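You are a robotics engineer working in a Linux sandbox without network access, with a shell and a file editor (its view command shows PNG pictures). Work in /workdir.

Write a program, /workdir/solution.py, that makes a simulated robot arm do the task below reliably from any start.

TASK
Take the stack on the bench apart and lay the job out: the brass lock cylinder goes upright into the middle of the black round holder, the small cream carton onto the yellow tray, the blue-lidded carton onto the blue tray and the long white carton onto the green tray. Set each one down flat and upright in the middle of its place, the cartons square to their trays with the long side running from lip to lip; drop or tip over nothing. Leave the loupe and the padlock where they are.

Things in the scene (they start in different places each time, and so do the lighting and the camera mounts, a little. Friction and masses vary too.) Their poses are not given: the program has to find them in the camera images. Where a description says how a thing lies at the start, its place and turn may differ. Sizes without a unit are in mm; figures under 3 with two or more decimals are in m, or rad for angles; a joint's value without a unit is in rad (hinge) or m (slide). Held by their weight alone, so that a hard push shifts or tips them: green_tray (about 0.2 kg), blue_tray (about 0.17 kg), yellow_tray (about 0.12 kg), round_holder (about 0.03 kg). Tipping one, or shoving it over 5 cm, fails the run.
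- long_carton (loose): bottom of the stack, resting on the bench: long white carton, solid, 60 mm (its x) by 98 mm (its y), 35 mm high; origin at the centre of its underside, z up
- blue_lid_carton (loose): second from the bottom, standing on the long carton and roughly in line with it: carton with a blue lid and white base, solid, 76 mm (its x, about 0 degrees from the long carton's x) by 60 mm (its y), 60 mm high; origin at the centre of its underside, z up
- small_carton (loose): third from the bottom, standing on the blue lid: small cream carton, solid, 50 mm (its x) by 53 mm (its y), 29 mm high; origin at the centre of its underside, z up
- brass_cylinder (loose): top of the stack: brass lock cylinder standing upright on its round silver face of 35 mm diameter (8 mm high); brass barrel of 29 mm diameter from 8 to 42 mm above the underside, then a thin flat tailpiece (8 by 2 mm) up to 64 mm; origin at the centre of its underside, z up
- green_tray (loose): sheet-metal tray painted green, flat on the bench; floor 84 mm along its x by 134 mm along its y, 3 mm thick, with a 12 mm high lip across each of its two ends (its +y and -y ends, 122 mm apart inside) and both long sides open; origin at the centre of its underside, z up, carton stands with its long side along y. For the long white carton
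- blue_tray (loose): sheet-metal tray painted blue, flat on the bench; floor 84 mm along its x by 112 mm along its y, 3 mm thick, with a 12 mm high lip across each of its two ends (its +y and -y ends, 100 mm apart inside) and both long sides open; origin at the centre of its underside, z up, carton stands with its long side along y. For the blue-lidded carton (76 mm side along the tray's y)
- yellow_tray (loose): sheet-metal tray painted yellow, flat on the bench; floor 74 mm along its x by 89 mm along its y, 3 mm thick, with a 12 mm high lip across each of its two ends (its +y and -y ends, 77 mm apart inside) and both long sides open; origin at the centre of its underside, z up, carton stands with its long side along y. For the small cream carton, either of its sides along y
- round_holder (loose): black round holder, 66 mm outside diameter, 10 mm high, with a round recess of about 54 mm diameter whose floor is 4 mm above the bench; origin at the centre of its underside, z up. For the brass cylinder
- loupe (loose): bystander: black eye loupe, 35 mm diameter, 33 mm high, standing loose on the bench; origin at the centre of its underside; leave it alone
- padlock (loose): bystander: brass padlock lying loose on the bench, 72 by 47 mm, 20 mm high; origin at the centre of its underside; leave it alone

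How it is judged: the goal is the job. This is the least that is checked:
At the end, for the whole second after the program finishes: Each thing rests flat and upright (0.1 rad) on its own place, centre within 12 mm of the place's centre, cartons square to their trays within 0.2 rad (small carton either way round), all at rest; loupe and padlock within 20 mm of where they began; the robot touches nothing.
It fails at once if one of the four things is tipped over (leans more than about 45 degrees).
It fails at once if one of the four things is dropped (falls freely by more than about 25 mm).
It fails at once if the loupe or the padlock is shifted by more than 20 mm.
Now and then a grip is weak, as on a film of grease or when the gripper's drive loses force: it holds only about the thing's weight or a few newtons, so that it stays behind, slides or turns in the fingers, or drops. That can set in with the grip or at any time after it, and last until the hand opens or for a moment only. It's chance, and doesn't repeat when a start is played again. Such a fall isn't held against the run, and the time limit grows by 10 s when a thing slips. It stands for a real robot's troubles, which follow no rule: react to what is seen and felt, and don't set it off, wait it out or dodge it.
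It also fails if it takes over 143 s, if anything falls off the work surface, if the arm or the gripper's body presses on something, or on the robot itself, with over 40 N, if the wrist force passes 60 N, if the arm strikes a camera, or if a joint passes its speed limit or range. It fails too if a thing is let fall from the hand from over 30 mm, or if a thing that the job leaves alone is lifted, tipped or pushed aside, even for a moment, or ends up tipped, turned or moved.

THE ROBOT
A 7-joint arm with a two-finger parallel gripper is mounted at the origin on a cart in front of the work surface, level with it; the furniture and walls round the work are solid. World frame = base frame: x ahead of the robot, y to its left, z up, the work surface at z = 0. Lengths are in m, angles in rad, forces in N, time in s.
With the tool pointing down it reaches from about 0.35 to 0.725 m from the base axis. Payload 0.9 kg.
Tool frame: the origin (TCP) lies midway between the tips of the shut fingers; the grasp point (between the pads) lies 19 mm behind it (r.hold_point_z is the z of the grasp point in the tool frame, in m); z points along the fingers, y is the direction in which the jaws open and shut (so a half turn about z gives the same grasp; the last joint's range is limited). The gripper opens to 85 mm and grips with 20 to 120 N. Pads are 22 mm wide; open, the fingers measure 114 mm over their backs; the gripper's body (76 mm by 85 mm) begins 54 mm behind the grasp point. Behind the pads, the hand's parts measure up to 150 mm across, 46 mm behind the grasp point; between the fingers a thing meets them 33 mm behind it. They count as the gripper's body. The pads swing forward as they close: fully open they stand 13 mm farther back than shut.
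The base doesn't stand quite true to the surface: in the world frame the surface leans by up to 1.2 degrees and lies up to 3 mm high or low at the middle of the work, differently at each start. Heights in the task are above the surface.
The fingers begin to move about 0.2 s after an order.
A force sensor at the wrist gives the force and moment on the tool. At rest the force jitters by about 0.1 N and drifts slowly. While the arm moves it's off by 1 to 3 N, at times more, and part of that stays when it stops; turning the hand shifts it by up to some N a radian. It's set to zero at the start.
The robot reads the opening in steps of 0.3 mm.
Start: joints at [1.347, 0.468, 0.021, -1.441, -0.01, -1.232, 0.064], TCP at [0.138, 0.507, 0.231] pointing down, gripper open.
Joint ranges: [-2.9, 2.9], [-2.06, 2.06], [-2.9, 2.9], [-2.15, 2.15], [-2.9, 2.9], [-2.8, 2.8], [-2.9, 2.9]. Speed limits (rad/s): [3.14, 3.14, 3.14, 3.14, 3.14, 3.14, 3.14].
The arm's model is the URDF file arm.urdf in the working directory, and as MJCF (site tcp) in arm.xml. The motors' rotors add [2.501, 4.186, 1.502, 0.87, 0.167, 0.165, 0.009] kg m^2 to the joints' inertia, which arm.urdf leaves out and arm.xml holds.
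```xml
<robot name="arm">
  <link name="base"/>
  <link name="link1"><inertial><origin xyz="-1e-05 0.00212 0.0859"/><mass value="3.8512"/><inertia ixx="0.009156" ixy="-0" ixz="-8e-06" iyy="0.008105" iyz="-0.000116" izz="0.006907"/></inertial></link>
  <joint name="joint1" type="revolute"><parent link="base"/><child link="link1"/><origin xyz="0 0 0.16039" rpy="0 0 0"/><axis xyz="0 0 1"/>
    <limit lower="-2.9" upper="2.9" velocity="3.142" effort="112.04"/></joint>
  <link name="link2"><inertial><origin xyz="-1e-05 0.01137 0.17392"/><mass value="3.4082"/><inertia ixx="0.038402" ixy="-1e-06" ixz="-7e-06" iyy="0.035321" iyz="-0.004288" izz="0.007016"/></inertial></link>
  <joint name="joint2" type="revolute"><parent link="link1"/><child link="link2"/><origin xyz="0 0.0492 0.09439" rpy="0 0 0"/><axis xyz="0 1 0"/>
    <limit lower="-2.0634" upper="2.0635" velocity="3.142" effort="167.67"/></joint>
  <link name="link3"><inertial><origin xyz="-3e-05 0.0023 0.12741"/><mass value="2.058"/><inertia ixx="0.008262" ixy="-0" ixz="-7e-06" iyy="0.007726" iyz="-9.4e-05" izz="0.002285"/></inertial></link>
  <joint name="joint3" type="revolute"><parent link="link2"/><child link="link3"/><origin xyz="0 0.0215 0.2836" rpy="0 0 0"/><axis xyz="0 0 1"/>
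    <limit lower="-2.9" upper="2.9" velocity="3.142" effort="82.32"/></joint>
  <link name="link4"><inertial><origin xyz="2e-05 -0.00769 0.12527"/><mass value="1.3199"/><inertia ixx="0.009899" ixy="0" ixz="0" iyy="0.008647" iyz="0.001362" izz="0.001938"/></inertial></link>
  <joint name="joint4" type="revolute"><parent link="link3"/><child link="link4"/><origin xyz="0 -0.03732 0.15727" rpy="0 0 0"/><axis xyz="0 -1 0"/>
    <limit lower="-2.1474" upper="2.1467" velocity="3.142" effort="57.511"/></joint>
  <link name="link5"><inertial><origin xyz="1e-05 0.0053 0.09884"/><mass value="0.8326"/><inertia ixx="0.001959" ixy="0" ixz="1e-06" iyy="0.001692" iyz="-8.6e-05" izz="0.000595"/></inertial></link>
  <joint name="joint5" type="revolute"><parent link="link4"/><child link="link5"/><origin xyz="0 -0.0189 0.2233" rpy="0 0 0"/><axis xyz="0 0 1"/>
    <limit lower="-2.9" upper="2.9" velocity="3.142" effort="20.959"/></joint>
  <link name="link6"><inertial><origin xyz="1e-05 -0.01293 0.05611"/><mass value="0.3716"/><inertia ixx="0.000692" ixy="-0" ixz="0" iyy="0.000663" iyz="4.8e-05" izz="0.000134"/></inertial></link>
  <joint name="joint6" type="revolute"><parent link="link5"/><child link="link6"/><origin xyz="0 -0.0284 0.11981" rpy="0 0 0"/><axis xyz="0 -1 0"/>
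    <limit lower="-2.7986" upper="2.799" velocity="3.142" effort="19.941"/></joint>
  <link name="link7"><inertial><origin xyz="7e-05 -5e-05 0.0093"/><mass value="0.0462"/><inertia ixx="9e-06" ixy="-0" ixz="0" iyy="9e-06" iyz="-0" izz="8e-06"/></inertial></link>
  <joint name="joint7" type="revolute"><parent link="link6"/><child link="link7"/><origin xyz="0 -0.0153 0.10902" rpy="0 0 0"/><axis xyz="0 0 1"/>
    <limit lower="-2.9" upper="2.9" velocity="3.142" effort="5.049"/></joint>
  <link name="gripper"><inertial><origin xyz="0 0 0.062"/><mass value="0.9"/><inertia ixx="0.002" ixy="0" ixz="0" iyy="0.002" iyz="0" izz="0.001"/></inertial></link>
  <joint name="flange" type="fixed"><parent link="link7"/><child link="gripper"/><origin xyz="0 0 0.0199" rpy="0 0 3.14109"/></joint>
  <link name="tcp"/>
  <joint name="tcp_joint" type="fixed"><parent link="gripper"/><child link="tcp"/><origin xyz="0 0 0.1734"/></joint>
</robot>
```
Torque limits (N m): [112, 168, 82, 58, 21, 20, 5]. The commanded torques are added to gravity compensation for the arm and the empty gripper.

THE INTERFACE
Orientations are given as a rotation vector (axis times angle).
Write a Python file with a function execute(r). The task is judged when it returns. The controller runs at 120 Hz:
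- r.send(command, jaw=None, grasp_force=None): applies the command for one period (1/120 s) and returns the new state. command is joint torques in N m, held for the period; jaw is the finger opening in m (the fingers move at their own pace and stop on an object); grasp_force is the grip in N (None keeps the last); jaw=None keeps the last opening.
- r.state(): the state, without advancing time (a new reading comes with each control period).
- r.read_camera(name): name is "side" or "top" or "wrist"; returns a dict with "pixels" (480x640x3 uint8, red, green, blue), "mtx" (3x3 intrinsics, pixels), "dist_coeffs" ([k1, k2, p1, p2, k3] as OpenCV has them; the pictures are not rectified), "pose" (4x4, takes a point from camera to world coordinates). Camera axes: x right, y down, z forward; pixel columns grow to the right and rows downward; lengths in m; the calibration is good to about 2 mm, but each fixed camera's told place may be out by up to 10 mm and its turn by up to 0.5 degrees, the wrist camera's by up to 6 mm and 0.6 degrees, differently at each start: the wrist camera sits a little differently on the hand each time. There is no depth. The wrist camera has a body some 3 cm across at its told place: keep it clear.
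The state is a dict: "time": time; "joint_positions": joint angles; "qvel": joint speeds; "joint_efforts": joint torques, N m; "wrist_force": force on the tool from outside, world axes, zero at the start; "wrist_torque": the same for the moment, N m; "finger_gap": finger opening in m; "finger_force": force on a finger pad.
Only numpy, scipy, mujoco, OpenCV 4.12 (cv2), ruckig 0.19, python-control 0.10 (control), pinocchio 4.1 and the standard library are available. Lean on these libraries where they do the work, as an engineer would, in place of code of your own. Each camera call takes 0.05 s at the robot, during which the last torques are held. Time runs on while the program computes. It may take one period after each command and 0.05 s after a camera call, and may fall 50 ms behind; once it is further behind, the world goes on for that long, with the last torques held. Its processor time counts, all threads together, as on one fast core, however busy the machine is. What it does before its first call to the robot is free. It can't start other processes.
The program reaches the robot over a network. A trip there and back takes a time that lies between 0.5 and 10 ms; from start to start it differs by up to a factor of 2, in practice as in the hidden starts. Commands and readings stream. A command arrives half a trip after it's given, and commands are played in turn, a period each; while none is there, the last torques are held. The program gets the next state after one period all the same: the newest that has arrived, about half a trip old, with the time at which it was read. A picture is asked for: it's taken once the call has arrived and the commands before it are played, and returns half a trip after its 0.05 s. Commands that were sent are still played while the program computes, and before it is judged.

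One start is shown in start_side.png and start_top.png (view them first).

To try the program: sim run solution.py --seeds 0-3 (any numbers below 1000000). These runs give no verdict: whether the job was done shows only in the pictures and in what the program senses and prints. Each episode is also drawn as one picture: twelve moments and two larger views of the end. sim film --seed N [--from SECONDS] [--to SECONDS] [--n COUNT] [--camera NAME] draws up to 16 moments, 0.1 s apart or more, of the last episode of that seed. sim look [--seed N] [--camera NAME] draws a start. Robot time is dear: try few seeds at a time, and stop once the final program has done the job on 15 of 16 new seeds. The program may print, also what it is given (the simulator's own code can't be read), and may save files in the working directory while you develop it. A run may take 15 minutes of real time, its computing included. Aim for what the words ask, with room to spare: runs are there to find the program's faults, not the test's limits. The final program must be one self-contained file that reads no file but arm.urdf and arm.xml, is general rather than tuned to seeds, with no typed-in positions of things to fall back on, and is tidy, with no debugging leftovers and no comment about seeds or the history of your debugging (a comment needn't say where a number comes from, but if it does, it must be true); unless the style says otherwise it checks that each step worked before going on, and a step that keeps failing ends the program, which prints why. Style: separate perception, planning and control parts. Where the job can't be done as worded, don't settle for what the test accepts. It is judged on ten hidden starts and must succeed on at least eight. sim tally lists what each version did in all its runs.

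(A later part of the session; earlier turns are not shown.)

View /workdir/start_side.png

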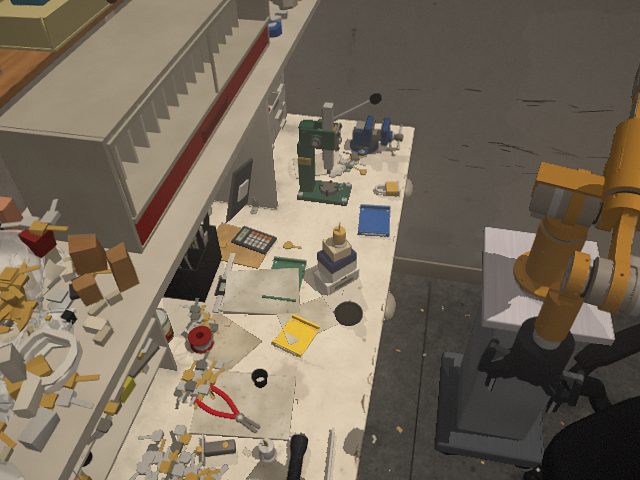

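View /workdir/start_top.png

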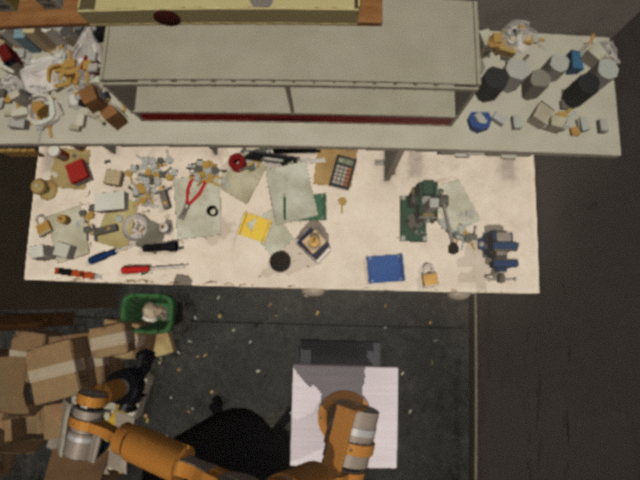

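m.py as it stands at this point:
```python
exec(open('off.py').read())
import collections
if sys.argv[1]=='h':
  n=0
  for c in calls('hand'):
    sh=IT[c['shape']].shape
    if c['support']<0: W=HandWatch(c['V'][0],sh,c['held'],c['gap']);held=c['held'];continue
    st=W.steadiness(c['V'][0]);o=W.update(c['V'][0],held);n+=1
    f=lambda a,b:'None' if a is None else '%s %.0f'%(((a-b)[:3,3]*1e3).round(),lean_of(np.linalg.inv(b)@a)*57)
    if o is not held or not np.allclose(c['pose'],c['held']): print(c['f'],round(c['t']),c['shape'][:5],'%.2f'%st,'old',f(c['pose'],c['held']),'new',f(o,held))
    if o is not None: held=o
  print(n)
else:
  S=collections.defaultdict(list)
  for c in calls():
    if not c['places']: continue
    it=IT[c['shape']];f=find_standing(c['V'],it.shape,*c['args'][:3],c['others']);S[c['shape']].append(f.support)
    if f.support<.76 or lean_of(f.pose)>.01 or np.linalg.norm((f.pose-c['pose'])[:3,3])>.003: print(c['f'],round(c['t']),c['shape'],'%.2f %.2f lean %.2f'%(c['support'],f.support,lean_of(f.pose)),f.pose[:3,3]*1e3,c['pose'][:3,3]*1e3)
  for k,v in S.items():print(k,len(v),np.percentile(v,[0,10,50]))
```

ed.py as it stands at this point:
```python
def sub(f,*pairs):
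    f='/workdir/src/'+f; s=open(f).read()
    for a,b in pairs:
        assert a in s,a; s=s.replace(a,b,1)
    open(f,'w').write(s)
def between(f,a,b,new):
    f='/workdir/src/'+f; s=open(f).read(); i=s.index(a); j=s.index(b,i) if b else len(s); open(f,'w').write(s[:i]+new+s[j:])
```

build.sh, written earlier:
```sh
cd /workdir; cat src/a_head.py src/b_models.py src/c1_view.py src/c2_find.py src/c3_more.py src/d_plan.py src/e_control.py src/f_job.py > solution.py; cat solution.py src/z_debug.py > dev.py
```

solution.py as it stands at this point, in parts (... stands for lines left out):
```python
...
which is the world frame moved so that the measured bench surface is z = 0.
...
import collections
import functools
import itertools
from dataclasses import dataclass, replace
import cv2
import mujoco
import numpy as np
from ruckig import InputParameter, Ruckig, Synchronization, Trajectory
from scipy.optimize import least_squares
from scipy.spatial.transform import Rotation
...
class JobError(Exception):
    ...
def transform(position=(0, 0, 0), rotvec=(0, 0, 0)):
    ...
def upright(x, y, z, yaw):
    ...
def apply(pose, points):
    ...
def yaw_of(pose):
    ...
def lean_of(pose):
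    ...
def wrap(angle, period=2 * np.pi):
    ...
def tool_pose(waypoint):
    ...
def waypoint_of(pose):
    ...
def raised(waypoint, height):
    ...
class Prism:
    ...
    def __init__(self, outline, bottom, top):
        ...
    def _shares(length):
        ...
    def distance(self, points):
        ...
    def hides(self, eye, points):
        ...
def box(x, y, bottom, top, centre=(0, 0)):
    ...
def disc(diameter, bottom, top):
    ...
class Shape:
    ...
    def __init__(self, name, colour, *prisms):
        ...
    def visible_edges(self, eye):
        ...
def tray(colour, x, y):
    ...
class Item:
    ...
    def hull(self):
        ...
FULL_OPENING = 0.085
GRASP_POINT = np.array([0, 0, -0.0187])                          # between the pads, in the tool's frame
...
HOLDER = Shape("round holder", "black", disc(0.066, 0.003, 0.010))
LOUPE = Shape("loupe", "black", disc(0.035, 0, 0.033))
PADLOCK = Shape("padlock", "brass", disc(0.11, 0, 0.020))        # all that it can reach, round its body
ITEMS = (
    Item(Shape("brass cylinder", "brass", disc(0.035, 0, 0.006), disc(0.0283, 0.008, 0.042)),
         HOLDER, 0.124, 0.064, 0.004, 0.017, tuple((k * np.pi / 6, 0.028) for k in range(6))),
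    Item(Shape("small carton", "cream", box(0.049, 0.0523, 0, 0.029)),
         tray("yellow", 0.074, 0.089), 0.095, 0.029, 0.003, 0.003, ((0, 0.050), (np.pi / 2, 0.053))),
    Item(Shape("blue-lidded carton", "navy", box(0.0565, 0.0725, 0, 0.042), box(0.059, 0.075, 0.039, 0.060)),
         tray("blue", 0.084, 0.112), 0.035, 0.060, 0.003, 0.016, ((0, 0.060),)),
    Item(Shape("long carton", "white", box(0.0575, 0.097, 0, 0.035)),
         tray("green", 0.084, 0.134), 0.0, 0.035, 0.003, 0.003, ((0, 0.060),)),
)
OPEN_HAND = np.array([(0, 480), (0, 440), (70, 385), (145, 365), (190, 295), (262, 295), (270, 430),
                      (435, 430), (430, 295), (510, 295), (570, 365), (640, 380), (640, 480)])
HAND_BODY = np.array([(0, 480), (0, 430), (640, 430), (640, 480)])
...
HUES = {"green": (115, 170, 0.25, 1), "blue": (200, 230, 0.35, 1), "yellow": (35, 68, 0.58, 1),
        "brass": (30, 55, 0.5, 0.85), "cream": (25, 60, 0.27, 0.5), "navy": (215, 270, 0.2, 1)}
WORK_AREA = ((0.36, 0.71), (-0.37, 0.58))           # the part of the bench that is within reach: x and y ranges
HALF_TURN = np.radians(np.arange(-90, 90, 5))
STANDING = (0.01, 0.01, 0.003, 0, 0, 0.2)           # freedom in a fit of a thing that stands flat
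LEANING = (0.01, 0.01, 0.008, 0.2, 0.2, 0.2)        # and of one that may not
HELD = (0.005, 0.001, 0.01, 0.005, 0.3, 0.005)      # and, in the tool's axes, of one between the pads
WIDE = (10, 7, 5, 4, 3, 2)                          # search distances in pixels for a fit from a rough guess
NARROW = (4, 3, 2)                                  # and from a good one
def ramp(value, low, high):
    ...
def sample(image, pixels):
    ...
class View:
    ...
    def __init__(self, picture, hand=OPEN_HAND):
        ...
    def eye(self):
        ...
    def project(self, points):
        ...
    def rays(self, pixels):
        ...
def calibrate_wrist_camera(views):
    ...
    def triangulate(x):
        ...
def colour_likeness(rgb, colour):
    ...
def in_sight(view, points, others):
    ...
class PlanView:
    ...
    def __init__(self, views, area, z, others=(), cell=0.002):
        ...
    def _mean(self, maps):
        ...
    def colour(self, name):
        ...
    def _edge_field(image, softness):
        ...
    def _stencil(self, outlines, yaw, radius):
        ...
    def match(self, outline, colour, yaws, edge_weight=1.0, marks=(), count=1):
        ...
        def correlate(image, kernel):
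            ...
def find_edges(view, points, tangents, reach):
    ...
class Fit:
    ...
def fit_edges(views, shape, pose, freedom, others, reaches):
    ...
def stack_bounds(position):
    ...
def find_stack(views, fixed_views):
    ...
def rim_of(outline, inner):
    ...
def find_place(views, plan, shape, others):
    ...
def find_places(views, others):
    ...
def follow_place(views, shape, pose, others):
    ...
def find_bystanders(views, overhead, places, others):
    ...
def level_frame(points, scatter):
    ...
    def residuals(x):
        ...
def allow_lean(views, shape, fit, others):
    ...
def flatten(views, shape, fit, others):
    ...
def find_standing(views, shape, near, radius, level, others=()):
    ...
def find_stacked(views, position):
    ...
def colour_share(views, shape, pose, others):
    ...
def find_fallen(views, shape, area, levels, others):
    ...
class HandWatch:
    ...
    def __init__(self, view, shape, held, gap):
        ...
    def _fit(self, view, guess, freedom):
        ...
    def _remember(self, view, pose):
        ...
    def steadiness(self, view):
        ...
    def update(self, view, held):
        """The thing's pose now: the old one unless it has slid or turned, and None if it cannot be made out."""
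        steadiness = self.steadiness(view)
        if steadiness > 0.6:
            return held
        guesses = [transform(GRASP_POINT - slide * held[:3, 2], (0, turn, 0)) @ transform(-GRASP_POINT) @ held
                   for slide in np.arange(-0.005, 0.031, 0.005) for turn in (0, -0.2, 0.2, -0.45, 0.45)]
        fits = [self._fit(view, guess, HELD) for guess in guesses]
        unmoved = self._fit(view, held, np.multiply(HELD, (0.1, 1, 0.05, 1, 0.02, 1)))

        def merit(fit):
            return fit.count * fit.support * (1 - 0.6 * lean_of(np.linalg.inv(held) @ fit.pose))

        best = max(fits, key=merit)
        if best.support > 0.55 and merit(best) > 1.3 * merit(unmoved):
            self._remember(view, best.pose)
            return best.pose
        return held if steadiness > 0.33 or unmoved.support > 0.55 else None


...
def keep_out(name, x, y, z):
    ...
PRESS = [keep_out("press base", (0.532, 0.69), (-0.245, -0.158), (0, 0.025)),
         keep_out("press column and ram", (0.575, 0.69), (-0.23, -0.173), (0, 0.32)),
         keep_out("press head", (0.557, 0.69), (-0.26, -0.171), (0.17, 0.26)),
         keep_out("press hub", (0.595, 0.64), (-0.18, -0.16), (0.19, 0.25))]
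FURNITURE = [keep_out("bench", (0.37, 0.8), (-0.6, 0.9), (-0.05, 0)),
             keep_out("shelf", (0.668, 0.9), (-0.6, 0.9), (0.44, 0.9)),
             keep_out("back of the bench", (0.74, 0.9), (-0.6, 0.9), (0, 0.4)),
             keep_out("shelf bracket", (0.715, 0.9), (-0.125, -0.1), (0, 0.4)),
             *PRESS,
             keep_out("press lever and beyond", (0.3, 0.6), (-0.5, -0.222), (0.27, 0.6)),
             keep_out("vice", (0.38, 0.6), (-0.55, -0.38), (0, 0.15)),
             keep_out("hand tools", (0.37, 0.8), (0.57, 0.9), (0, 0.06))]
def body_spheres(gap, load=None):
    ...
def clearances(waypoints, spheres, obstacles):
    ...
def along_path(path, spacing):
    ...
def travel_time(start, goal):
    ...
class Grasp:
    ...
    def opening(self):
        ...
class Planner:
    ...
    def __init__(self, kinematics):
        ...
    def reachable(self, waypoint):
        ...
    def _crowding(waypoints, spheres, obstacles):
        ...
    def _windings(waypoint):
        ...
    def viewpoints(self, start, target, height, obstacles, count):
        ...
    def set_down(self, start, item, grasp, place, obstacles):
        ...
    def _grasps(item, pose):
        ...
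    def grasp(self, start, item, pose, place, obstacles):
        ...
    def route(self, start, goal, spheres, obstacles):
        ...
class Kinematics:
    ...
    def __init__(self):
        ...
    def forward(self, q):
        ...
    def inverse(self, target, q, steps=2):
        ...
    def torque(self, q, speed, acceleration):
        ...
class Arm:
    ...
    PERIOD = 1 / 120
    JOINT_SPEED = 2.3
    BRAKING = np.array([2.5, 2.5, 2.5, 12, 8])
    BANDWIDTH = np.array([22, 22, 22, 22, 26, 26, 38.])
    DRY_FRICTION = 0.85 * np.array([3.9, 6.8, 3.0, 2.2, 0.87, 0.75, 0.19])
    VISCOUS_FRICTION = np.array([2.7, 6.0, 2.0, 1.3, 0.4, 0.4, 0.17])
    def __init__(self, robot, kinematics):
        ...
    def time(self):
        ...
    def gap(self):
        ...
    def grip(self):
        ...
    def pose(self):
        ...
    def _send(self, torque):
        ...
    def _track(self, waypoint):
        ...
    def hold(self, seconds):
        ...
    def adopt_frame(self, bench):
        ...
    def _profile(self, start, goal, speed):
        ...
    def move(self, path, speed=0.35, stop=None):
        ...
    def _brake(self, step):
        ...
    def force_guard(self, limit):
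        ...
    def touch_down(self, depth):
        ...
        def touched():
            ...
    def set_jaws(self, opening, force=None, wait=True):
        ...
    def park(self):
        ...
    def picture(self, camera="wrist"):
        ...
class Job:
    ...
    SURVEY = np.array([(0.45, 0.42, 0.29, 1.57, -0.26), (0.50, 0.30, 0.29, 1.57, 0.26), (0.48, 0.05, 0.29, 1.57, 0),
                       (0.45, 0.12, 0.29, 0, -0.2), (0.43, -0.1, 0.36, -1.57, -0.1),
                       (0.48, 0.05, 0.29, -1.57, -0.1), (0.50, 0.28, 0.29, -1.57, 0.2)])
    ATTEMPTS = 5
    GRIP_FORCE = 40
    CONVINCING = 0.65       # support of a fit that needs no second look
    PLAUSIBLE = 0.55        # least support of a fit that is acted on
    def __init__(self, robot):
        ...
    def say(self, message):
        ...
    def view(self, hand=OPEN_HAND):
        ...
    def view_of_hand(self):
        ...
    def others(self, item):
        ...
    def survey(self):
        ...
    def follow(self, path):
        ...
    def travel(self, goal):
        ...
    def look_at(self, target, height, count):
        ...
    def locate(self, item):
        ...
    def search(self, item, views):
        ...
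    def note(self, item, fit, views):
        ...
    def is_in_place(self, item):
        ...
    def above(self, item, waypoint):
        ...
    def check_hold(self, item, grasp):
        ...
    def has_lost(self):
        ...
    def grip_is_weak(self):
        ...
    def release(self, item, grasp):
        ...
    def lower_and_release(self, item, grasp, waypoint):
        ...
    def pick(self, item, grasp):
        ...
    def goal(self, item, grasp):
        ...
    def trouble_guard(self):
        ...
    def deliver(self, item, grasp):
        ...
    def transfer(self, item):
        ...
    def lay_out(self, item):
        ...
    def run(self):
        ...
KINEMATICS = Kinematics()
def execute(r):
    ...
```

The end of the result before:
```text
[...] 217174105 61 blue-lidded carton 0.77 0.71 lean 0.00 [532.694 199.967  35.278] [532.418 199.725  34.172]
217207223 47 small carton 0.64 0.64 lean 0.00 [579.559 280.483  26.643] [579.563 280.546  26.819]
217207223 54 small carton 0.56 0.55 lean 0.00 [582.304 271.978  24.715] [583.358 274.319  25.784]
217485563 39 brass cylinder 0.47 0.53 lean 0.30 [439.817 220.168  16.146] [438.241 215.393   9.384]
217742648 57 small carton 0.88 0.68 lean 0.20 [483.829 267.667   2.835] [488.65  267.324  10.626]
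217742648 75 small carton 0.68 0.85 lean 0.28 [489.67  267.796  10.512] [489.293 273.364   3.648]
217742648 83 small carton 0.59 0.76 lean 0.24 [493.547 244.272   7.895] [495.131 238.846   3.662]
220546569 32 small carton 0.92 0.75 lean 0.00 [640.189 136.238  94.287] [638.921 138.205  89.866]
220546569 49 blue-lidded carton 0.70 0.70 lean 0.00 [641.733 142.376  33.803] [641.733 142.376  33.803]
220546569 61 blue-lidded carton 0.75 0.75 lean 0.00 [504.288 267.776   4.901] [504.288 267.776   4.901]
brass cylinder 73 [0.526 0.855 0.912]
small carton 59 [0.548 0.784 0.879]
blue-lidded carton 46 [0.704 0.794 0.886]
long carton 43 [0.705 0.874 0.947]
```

```bash
cd /workdir; cp solution.py /tmp/sol.bak; sed -i 's/^        best = max(fits, key=merit)$/&; print("    best %.2f %d unmoved %.2f %d"%(best.support,best.count,unmoved.support,unmoved.count),end=" | ")/' solution.py; OMP_NUM_THREADS=1 python m.py h; sh build.sh
```

```text
    best 0.92 45 unmoved 0.82 40 |     best 1.00 43 unmoved 0.57 23 | 216812348 38 small 0.16 old [-1. -0.  4.] 1 new [-1. -0.  4.] 1
    best 0.47 32 unmoved 0.36 14 | 216933828 20 brass 0.15 old [-10.   0.  -1.] 18 new None
    best 0.50 21 unmoved 0.26 10 | 217004044 19 brass 0.10 old [0. 0. 0.] 0 new None
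    best 0.77 34 unmoved 0.17 7 | 217004044 29 brass 0.06 old [ 1. -0.  3.] 1 new [ 1. -0.  3.] 1
    best 0.44 26 unmoved 0.19 8 | 217004044 41 small 0.18 old [0. 0. 0.] 0 new None
    best 0.99 77 unmoved 0.39 23 | 217004044 64 blue- 0.20 old [-1. -0. 26.] 0 new [-0. -0. 25.] 0
    best 0.67 34 unmoved 0.31 12 | 217115415 20 brass 0.42 old [ 6. -0. 10.] 6 new [ 6. -0. 10.] 6
    best 0.36 24 unmoved 0.34 13 | 217174105 19 brass 0.20 old [0. 0. 0.] 0 new None
    best 0.40 21 unmoved 0.24 9 | 217174105 19 brass 0.07 old [0. 0. 0.] 0 new None
    best 0.48 20 unmoved 0.38 16 | 217174105 42 small 0.21 old [0. 0. 0.] 0 new None
    best 0.34 20 unmoved 0.31 13 | 217174105 42 small 0.21 old [0. 0. 0.] 0 new None
    best 0.45 23 unmoved 0.10 6 | 217174105 66 blue- 0.04 old [0. 0. 0.] 0 new None
    best 0.47 21 unmoved 0.20 12 | 217174105 66 blue- 0.07 old [0. 0. 0.] 0 new None
    best 0.30 26 unmoved 0.17 10 | 217174105 67 blue- 0.07 old [0. 0. 0.] 0 new None
    best 0.35 30 unmoved 0.15 9 | 217174105 67 blue- 0.13 old [0. 0. 0.] 0 new None
    best 0.40 21 unmoved 0.20 12 | 217174105 68 blue- 0.13 old [0. 0. 0.] 0 new None
    best 0.62 18 unmoved 0.30 13 | 217207223 20 brass 0.12 old [-15.   1.   9.] 30 new [-15.   1.   9.] 30
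    best 0.46 22 unmoved 0.22 9 | 217207223 43 small 0.09 old [0. 0. 0.] 0 new None
    best 0.91 71 unmoved 0.36 22 | 217207223 76 blue- 0.09 old [-3. -0. 26.] 2 new [-2.  0. 25.] 1
    best 0.62 45 unmoved 0.16 8 | 217207223 88 long  0.13 old [-2. -0. 14.] 3 new [-4.  2. 27.] 0
    best 0.71 57 unmoved 0.19 14 | 217207223 88 long  0.10 old [ 1. -0. 15.] 0 new [ 1.  1. 16.] 0
    best 0.60 30 unmoved 0.36 14 | 217230495 20 brass 0.27 old [13.  1. -9.] 17 new [-10.   0.  20.] 23
    best 0.50 26 unmoved 0.28 12 | 217230495 34 small 0.22 old [0. 0. 0.] 0 new None
    best 0.51 27 unmoved 0.28 12 | 217230495 34 small 0.15 old [0. 0. 0.] 0 new None
    best 0.98 47 unmoved 0.45 19 | 217230495 44 small 0.18 old [-5. -0. 18.] 2 new [-4. -0. 18.] 2
    best 0.96 52 unmoved 0.36 17 | 217230495 45 small 0.29 old [ 0. -1. 20.] 2 new [-0. -1. 21.] 2
    best 0.38 32 unmoved 0.21 12 | 217230495 69 blue- 0.11 old [0. 0. 0.] 0 new None
    best 0.44 32 unmoved 0.37 17 | 217230495 93 long  0.13 old [0. 0. 0.] 0 new None
    best 0.60 28 unmoved 0.48 22 | 217230495 93 long  0.26 old [-1. -1.  3.] 2 new [-1. -1.  3.] 2
    best 0.59 38 unmoved 0.31 15 | 217230495 95 long  0.08 old [ 3.  0. 14.] 6 new [-0. -1. 21.] 1
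    best 0.51 37 unmoved 0.22 14 | 217230495 96 long  0.09 old [0. 0. 0.] 0 new None
    best 0.30 21 unmoved 0.15 6 | 217573133 19 brass 0.09 old None new None
    best 0.58 36 unmoved 0.32 14 | 217590828 19 brass 0.19 old [12. -0. 22.] 17 new [12. -0. 22.] 17
    best 0.43 23 unmoved 0.17 7 | 217590828 33 small 0.15 old None new None
    best 0.57 23 unmoved 0.44 17 | 217604711 20 brass 0.31 old [ 1. -0.  1.] 2 new [ 1. -0.  1.] 2
    best 0.33 16 unmoved 0.28 11 | 217604711 43 small 0.19 old None new None
    best 0.34 19 unmoved 0.27 10 | 217670085 19 brass 0.16 old [0. 0. 0.] 0 new None
    best 0.86 38 unmoved 0.62 24 | 217742648 19 brass 0.26 old [-1.  0.  3.] 2 new [-1.  0.  3.] 2
    best 0.45 20 unmoved 0.24 10 | 217742648 20 brass 0.22 old [-19.  -0.  12.] 27 new None
    best 0.44 24 unmoved 0.28 12 | 217742648 43 small 0.12 old [0. 0. 0.] 0 new None
    best 1.00 48 unmoved 0.74 34 | 220544645 69 long  0.35 old [-0.  1.  2.] 2 new [-0.  1.  2.] 2
    best 0.79 33 unmoved 0.52 11 | 220546569 38 small 0.53 old [ 4.  0. -3.] 6 new [ 5.  0. -4.] 8
    best 0.66 49 unmoved 0.50 11 | 220546569 55 blue- 0.17 old [ 9. -0.  7.] 10 new [11. -1. 20.] 17
252
```

```bash
cd /workdir; python - <<'E'
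from ed import *
sub('c3_more.py',('if best.support > 0.55 and merit(best) > 1.3 * merit(unmoved):','if best.support > max(0.65, unmoved.support + 0.3) and merit(best) > 1.3 * merit(unmoved):'),('unmoved.support > 0.55','unmoved.support > 0.48'))
E
sh build.sh; awk 'length>120' solution.py; grep -n print solution.py; md5sum solution.py; sim run solution.py --seeds 300-307 | grep -v drawn
```

```text
1053:        print(f"{self.arm.time:6.1f} s  {message}")
ccd1d1aacbcc546ca71ad80bbe4d212b  solution.py
seed 300: ran (72.72 s, 7.33 s of it while the program computed)
  peaks (forces smoothed over 0.04 s; joint_speed as a share of its limit): {'wrist_N': 13.14, 'joint_speed': 0.66}
  printed:
      29.1 s  brass cylinder: stands 0.7 mm from the middle of the round holder
      43.6 s  small carton: stands 0.3 mm from the middle of the yellow tray, 0.004 rad off square
      57.5 s  blue-lidded carton: stands 0.2 mm from the middle of the blue tray, 0.001 rad off square
      71.0 s  long carton: stands 1.4 mm from the middle of the green tray, 0.002 rad off square
      71.0 s  done: all four things are in their places
seed 301: ran (72.25 s, 7.83 s of it while the program computed)
  peaks (forces smoothed over 0.04 s; joint_speed as a share of its limit): {'wrist_N': 11.83, 'joint_speed': 0.66}
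  printed:
      28.6 s  brass cylinder: stands 0.2 mm from the middle of the round holder
      42.3 s  small carton: stands 0.8 mm from the middle of the yellow tray, 0.011 rad off square
      56.5 s  blue-lidded carton: stands 0.3 mm from the middle of the blue tray, 0.007 rad off square
      70.6 s  long carton: stands 1.2 mm from the middle of the green tray, 0.002 rad off square
      70.6 s  done: all four things are in their places
seed 302: ran (70.09 s, 6.92 s of it while the program computed)
  peaks (forces smoothed over 0.04 s; joint_speed as a share of its limit): {'wrist_N': 13.08, 'joint_speed': 0.66}
  printed:
      27.9 s  brass cylinder: stands 0.3 mm from the middle of the round holder
      41.3 s  small carton: stands 0.7 mm from the middle of the yellow tray, 0.003 rad off square
      55.0 s  blue-lidded carton: stands 0.4 mm from the middle of the blue tray, 0.000 rad off square
      68.4 s  long carton: stands 1.3 mm from the middle of the green tray, 0.003 rad off square
      68.4 s  done: all four things are in their places
seed 303: ran (70.2 s, 7.04 s of it while the program computed)
  peaks (forces smoothed over 0.04 s; joint_speed as a share of its limit): {'wrist_N': 11.3, 'joint_speed': 0.66}
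  printed:
      27.9 s  brass cylinder: stands 0.1 mm from the middle of the round holder
      41.1 s  small carton: stands 0.3 mm from the middle of the yellow tray, 0.003 rad off square
      54.7 s  blue-lidded carton: stands 0.5 mm from the middle of the blue tray, 0.004 rad off square
      68.5 s  long carton: stands 1.2 mm from the middle of the green tray, 0.003 rad off square
      68.5 s  done: all four things are in their places
seed 304: ran (76.35 s, 7.96 s of it while the program computed)
  peaks (forces smoothed over 0.04 s; joint_speed as a share of its limit): {'wrist_N': 10.58, 'joint_speed': 0.66}
  printed:
      32.4 s  brass cylinder: stands 0.6 mm from the middle of the round holder
      45.2 s  small carton: stands 0.4 mm from the middle of the yellow tray, 0.008 rad off square
      60.2 s  blue-lidded carton: stands 1.2 mm from the middle of the blue tray, 0.000 rad off square
      74.7 s  long carton: stands 0.4 mm from the middle of the green tray, 0.005 rad off square
      74.7 s  done: all four things are in their places
seed 305: ran (74.01 s, 7.61 s of it while the program computed)
  peaks (forces smoothed over 0.04 s; joint_speed as a share of its limit): {'wrist_N': 11.07, 'joint_speed': 0.66}
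  printed:
      28.6 s  brass cylinder: stands 0.2 mm from the middle of the round holder
      43.0 s  small carton: stands 0.9 mm from the middle of the yellow tray, 0.000 rad off square
      58.6 s  blue-lidded carton: stands 0.6 mm from the middle of the blue tray, 0.010 rad off square
      72.3 s  long carton: stands 0.5 mm from the middle of the green tray, 0.002 rad off square
      72.3 s  done: all four things are in their places
seed 306: ran (71.81 s, 7.02 s of it while the program computed)
  peaks (forces smoothed over 0.04 s; joint_speed as a share of its limit): {'wrist_N': 15.09, 'joint_speed': 0.66}
  printed:
      28.1 s  brass cylinder: stands 0.1 mm from the middle of the round holder
      41.5 s  small carton: stands 0.9 mm from the middle of the yellow tray, 0.005 rad off square
      56.0 s  blue-lidded carton: stands 0.7 mm from the middle of the blue tray, 0.005 rad off square
      70.2 s  long carton: stands 1.3 mm from the middle of the green tray, 0.001 rad off square
      70.2 s  done: all four things are in their places
seed 307: ran (73.68 s, 7.84 s of it while the program computed)
  peaks (forces smoothed over 0.04 s; joint_speed as a share of its limit): {'wrist_N': 13.81, 'joint_speed': 0.66}
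  printed:
      29.3 s  brass cylinder: stands 0.3 mm from the middle of the round holder
      42.3 s  small carton: stands 0.6 mm from the middle of the yellow tray, 0.002 rad off square
      56.6 s  blue-lidded carton: stands 3.8 mm from the middle of the blue tray, 0.011 rad off square
      72.0 s  long carton: stands 0.4 mm from the middle of the green tray, 0.005 rad off square
      72.0 s  done: all four things are in their places
8 run
```

```bash
cd /workdir; sim run solution.py --seeds 308-315 | grep -v drawn; cp pics/film_*_307.png v2.png
```

View /workdir/v2.png

```text
seed 308: ran (70.53 s, 7.17 s of it while the program computed)
  peaks (forces smoothed over 0.04 s; joint_speed as a share of its limit): {'wrist_N': 16.28, 'joint_speed': 0.66}
  printed:
      28.1 s  brass cylinder: stands 0.6 mm from the middle of the round holder
      41.6 s  small carton: stands 0.3 mm from the middle of the yellow tray, 0.007 rad off square
      55.1 s  blue-lidded carton: stands 1.1 mm from the middle of the blue tray, 0.004 rad off square
      68.9 s  long carton: stands 1.7 mm from the middle of the green tray, 0.003 rad off square
      68.9 s  done: all four things are in their places
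seed 309: ran (74.01 s, 7.58 s of it while the program computed)
  peaks (forces smoothed over 0.04 s; joint_speed as a share of its limit): {'wrist_N': 17.31, 'joint_speed': 0.66}
  printed:
      28.9 s  brass cylinder: stands 0.1 mm from the middle of the round holder
      43.1 s  small carton: stands 0.5 mm from the middle of the yellow tray, 0.029 rad off square
      58.3 s  blue-lidded carton: stands 0.7 mm from the middle of the blue tray, 0.010 rad off square
      72.3 s  long carton: stands 1.4 mm from the middle of the green tray, 0.001 rad off square
      72.3 s  done: all four things are in their places
seed 310: ran (72.22 s, 7.6 s of it while the program computed)
  peaks (forces smoothed over 0.04 s; joint_speed as a share of its limit): {'wrist_N': 10.91, 'joint_speed': 0.66}
  printed:
      28.6 s  brass cylinder: stands 0.4 mm from the middle of the round holder
      41.3 s  small carton: stands 0.6 mm from the middle of the yellow tray, 0.006 rad off square
      55.8 s  blue-lidded carton: stands 0.4 mm from the middle of the blue tray, 0.006 rad off square
      70.5 s  long carton: stands 1.5 mm from the middle of the green tray, 0.001 rad off square
      70.5 s  done: all four things are in their places
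seed 311: ran (71.59 s, 7.13 s of it while the program computed)
  peaks (forces smoothed over 0.04 s; joint_speed as a share of its limit): {'wrist_N': 11.41, 'joint_speed': 0.66}
  printed:
      27.9 s  brass cylinder: stands 0.6 mm from the middle of the round holder
      41.2 s  small carton: stands 1.2 mm from the middle of the yellow tray, 0.011 rad off square
      55.8 s  blue-lidded carton: stands 0.6 mm from the middle of the blue tray, 0.002 rad off square
      69.9 s  long carton: stands 1.3 mm from the middle of the green tray, 0.001 rad off square
      69.9 s  done: all four things are in their places
seed 312: ran (72.98 s, 7.27 s of it while the program computed)
  peaks (forces smoothed over 0.04 s; joint_speed as a share of its limit): {'wrist_N': 13.02, 'joint_speed': 0.66}
  printed:
      28.2 s  brass cylinder: stands 0.6 mm from the middle of the round holder
      42.0 s  small carton: stands 0.8 mm from the middle of the yellow tray, 0.010 rad off square
      57.0 s  blue-lidded carton: stands 0.7 mm from the middle of the blue tray, 0.005 rad off square
      71.3 s  long carton: stands 0.7 mm from the middle of the green tray, 0.001 rad off square
      71.3 s  done: all four things are in their places
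seed 313: ran (71.72 s, 7.07 s of it while the program computed)
  peaks (forces smoothed over 0.04 s; joint_speed as a share of its limit): {'wrist_N': 12.59, 'joint_speed': 0.66}
  printed:
      27.7 s  brass cylinder: stands 0.6 mm from the middle of the round holder
      41.3 s  small carton: stands 1.1 mm from the middle of the yellow tray, 0.009 rad off square
      55.9 s  blue-lidded carton: stands 0.9 mm from the middle of the blue tray, 0.009 rad off square
      70.0 s  long carton: stands 0.2 mm from the middle of the green tray, 0.002 rad off square
      70.0 s  done: all four things are in their places
seed 314: ran (73.48 s, 7.22 s of it while the program computed)
  peaks (forces smoothed over 0.04 s; joint_speed as a share of its limit): {'wrist_N': 10.86, 'joint_speed': 0.66}
  printed:
      27.9 s  brass cylinder: stands 0.8 mm from the middle of the round holder
      41.7 s  small carton: stands 0.7 mm from the middle of the yellow tray, 0.004 rad off square
      57.0 s  blue-lidded carton: stands 0.3 mm from the middle of the blue tray, 0.011 rad off square
      71.8 s  long carton: stands 0.3 mm from the middle of the green tray, 0.007 rad off square
      71.8 s  done: all four things are in their places
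seed 315: ran (74.31 s, 7.5 s of it while the program computed)
  peaks (forces smoothed over 0.04 s; joint_speed as a share of its limit): {'wrist_N': 10.2, 'joint_speed': 0.71}
  printed:
      28.3 s  brass cylinder: stands 0.2 mm from the middle of the round holder
      42.6 s  small carton: stands 0.8 mm from the middle of the yellow tray, 0.008 rad off square
      58.0 s  blue-lidded carton: stands 0.6 mm from the middle of the blue tray, 0.011 rad off square
      72.6 s  long carton: stands 1.0 mm from the middle of the green tray, 0.002 rad off square
      72.6 s  done: all four things are in their places
8 run
```

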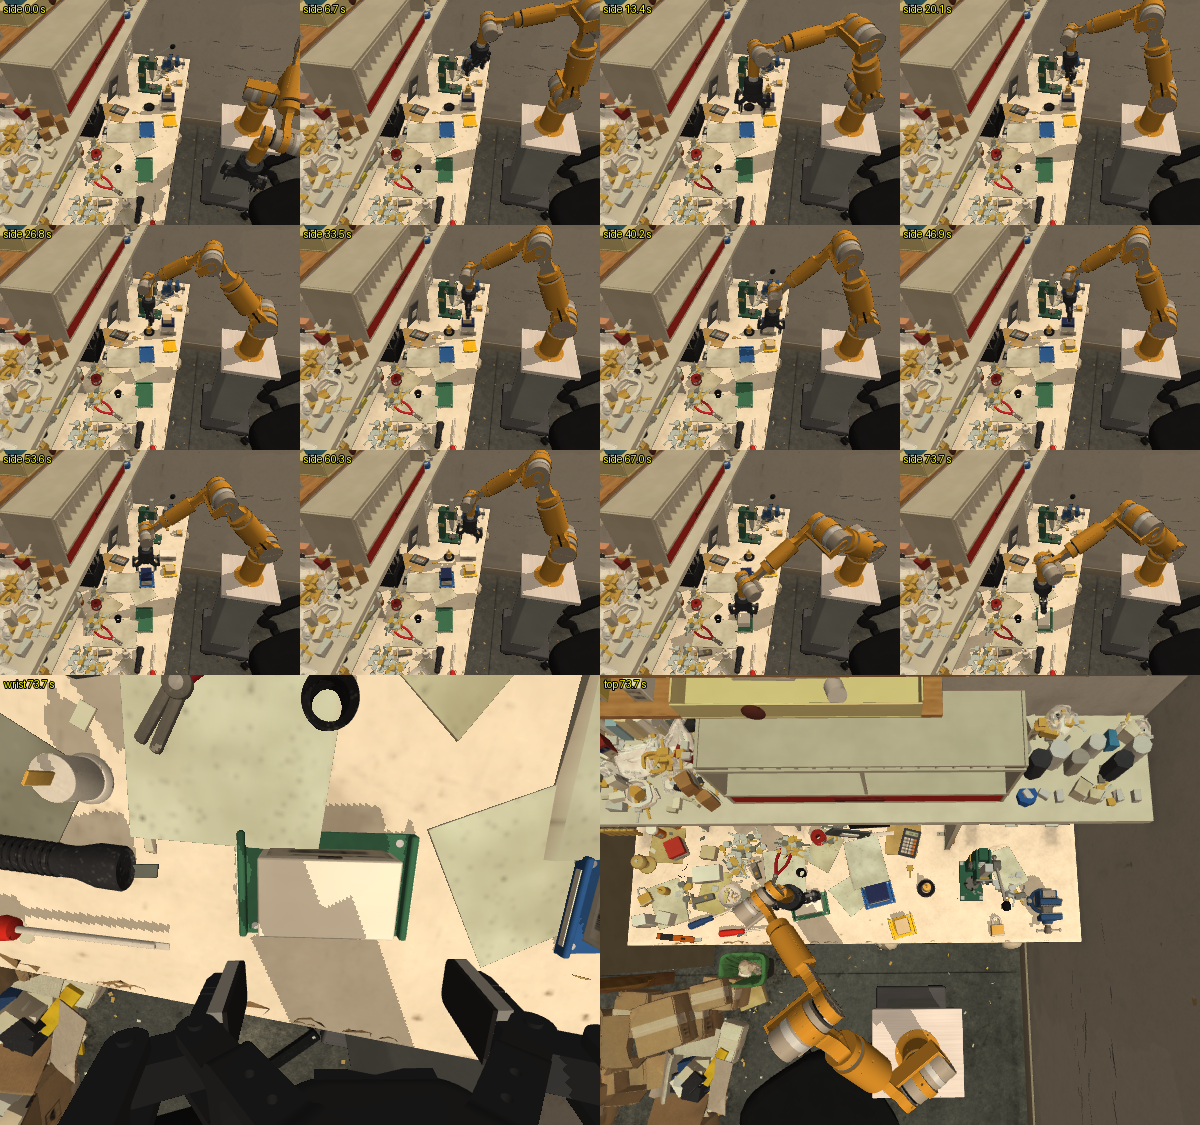

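```bash
cd /workdir; mkdir -p ends; for s in $(seq 300 315); do cp $(sim film --seed $s --n 2 --camera top | awk '{print $2}') ends/$s.png; done; python - <<'E'
import cv2,numpy as np
ims=[]
for s in range(300,316):
    im=cv2.imread(f'ends/{s}.png');h=im.shape[0];w=h*4//3
    c=[cv2.resize(im[int(h*.28):int(h*.66),k*w+int(w*.25):k*w+int(w*.76)],(480,268),interpolation=cv2.INTER_CUBIC) for k in (0,1)]
    c=np.hstack(c);cv2.putText(c,str(s),(5,260),0,.7,(0,255,255),2);ims.append(c)
cv2.imwrite('v.png',np.vstack([np.hstack(ims[i:i+2]) for i in range(0,16,2)]))
E
md5sum solution.py; sim tally solution.py | tail -20; rm -rf looks __pycache__ o1 o2 o3 o4
```

View /workdir/v.png

```text
ccd1d1aacbcc546ca71ad80bbe4d212b  solution.py
versions 1-8: 23 runs
version 9, inj.py: 4 runs, on seeds 7-10; peak wrist force 55 N, highest fall 101 mm, largest shift of a thing to be left alone 0 mm
version 10, tip.py: 1 runs, on seeds 5; peak wrist force 8 N, highest fall 5 mm, largest shift of a thing to be left alone 0 mm
version 11, inj.py: 3 runs, on seeds 7,9,11; peak wrist force 0 N, highest fall 0 mm, largest shift of a thing to be left alone 0 mm
version 12, inj.py: 3 runs, on seeds 7,9,11; peak wrist force 15 N, highest fall 76 mm, largest shift of a thing to be left alone 0 mm
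version 13, inj.py: 3 runs, on seeds 7,9,11; peak wrist force 17 N, highest fall 87 mm, largest shift of a thing to be left alone 0 mm
version 14, dev.py: 4 runs, on seeds 10-13; peak wrist force 14 N, highest fall 0 mm, largest shift of a thing to be left alone 0 mm
version 15, solution.py: 8 runs, on seeds 100-107; peak wrist force 18 N, highest fall 0 mm, largest shift of a thing to be left alone 0 mm
version 16, dev.py: 2 runs, on seeds 100-101; peak wrist force 8 N, highest fall 0 mm, largest shift of a thing to be left alone 0 mm
version 17, dev.py: 2 runs, on seeds 100-101; peak wrist force 15 N, highest fall 0 mm, largest shift of a thing to be left alone 0 mm
version 18, dev.py: 4 runs, on seeds 2024,2044,2052,2136; peak wrist force 19 N, highest fall 0 mm, largest shift of a thing to be left alone 0 mm
version 19, dev.py: 3 runs, on seeds 2043-2044,2089; peak wrist force 15 N, highest fall 0 mm, largest shift of a thing to be left alone 0 mm
version 20, solution.py as it stands: 16 runs, on seeds 300-315; peak wrist force 17 N, highest fall 0 mm, largest shift of a thing to be left alone 0 mm
```

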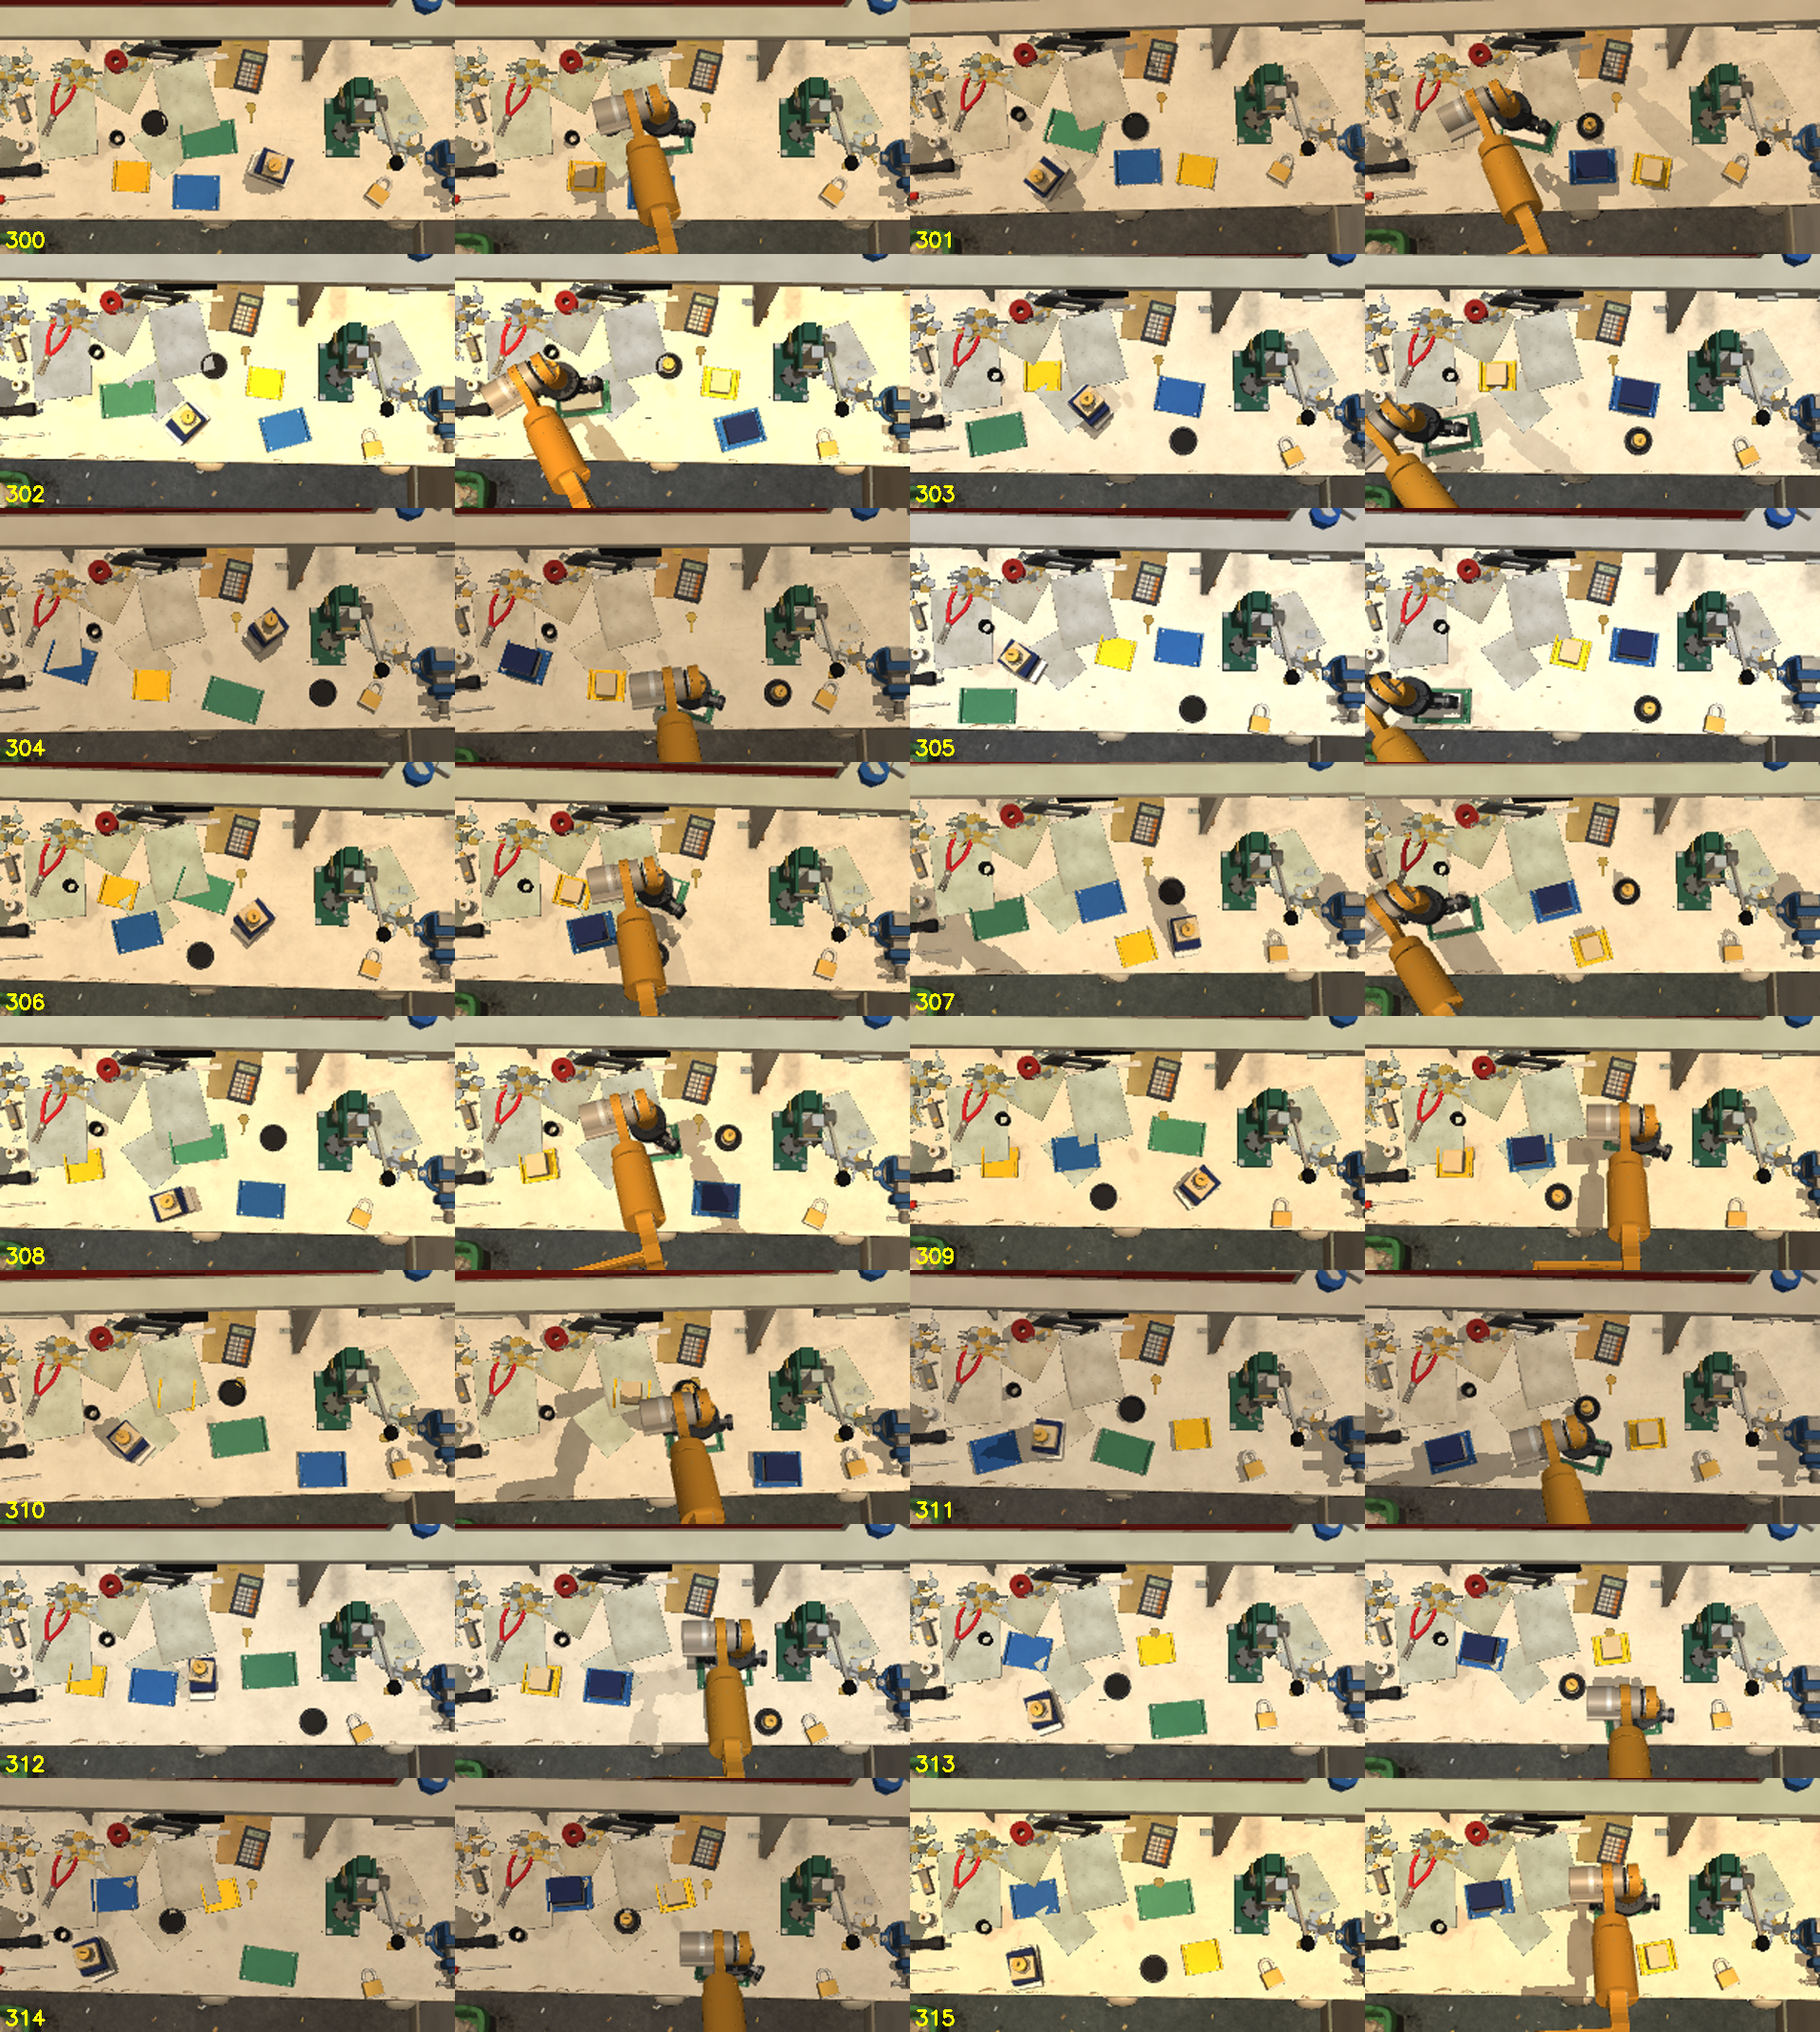

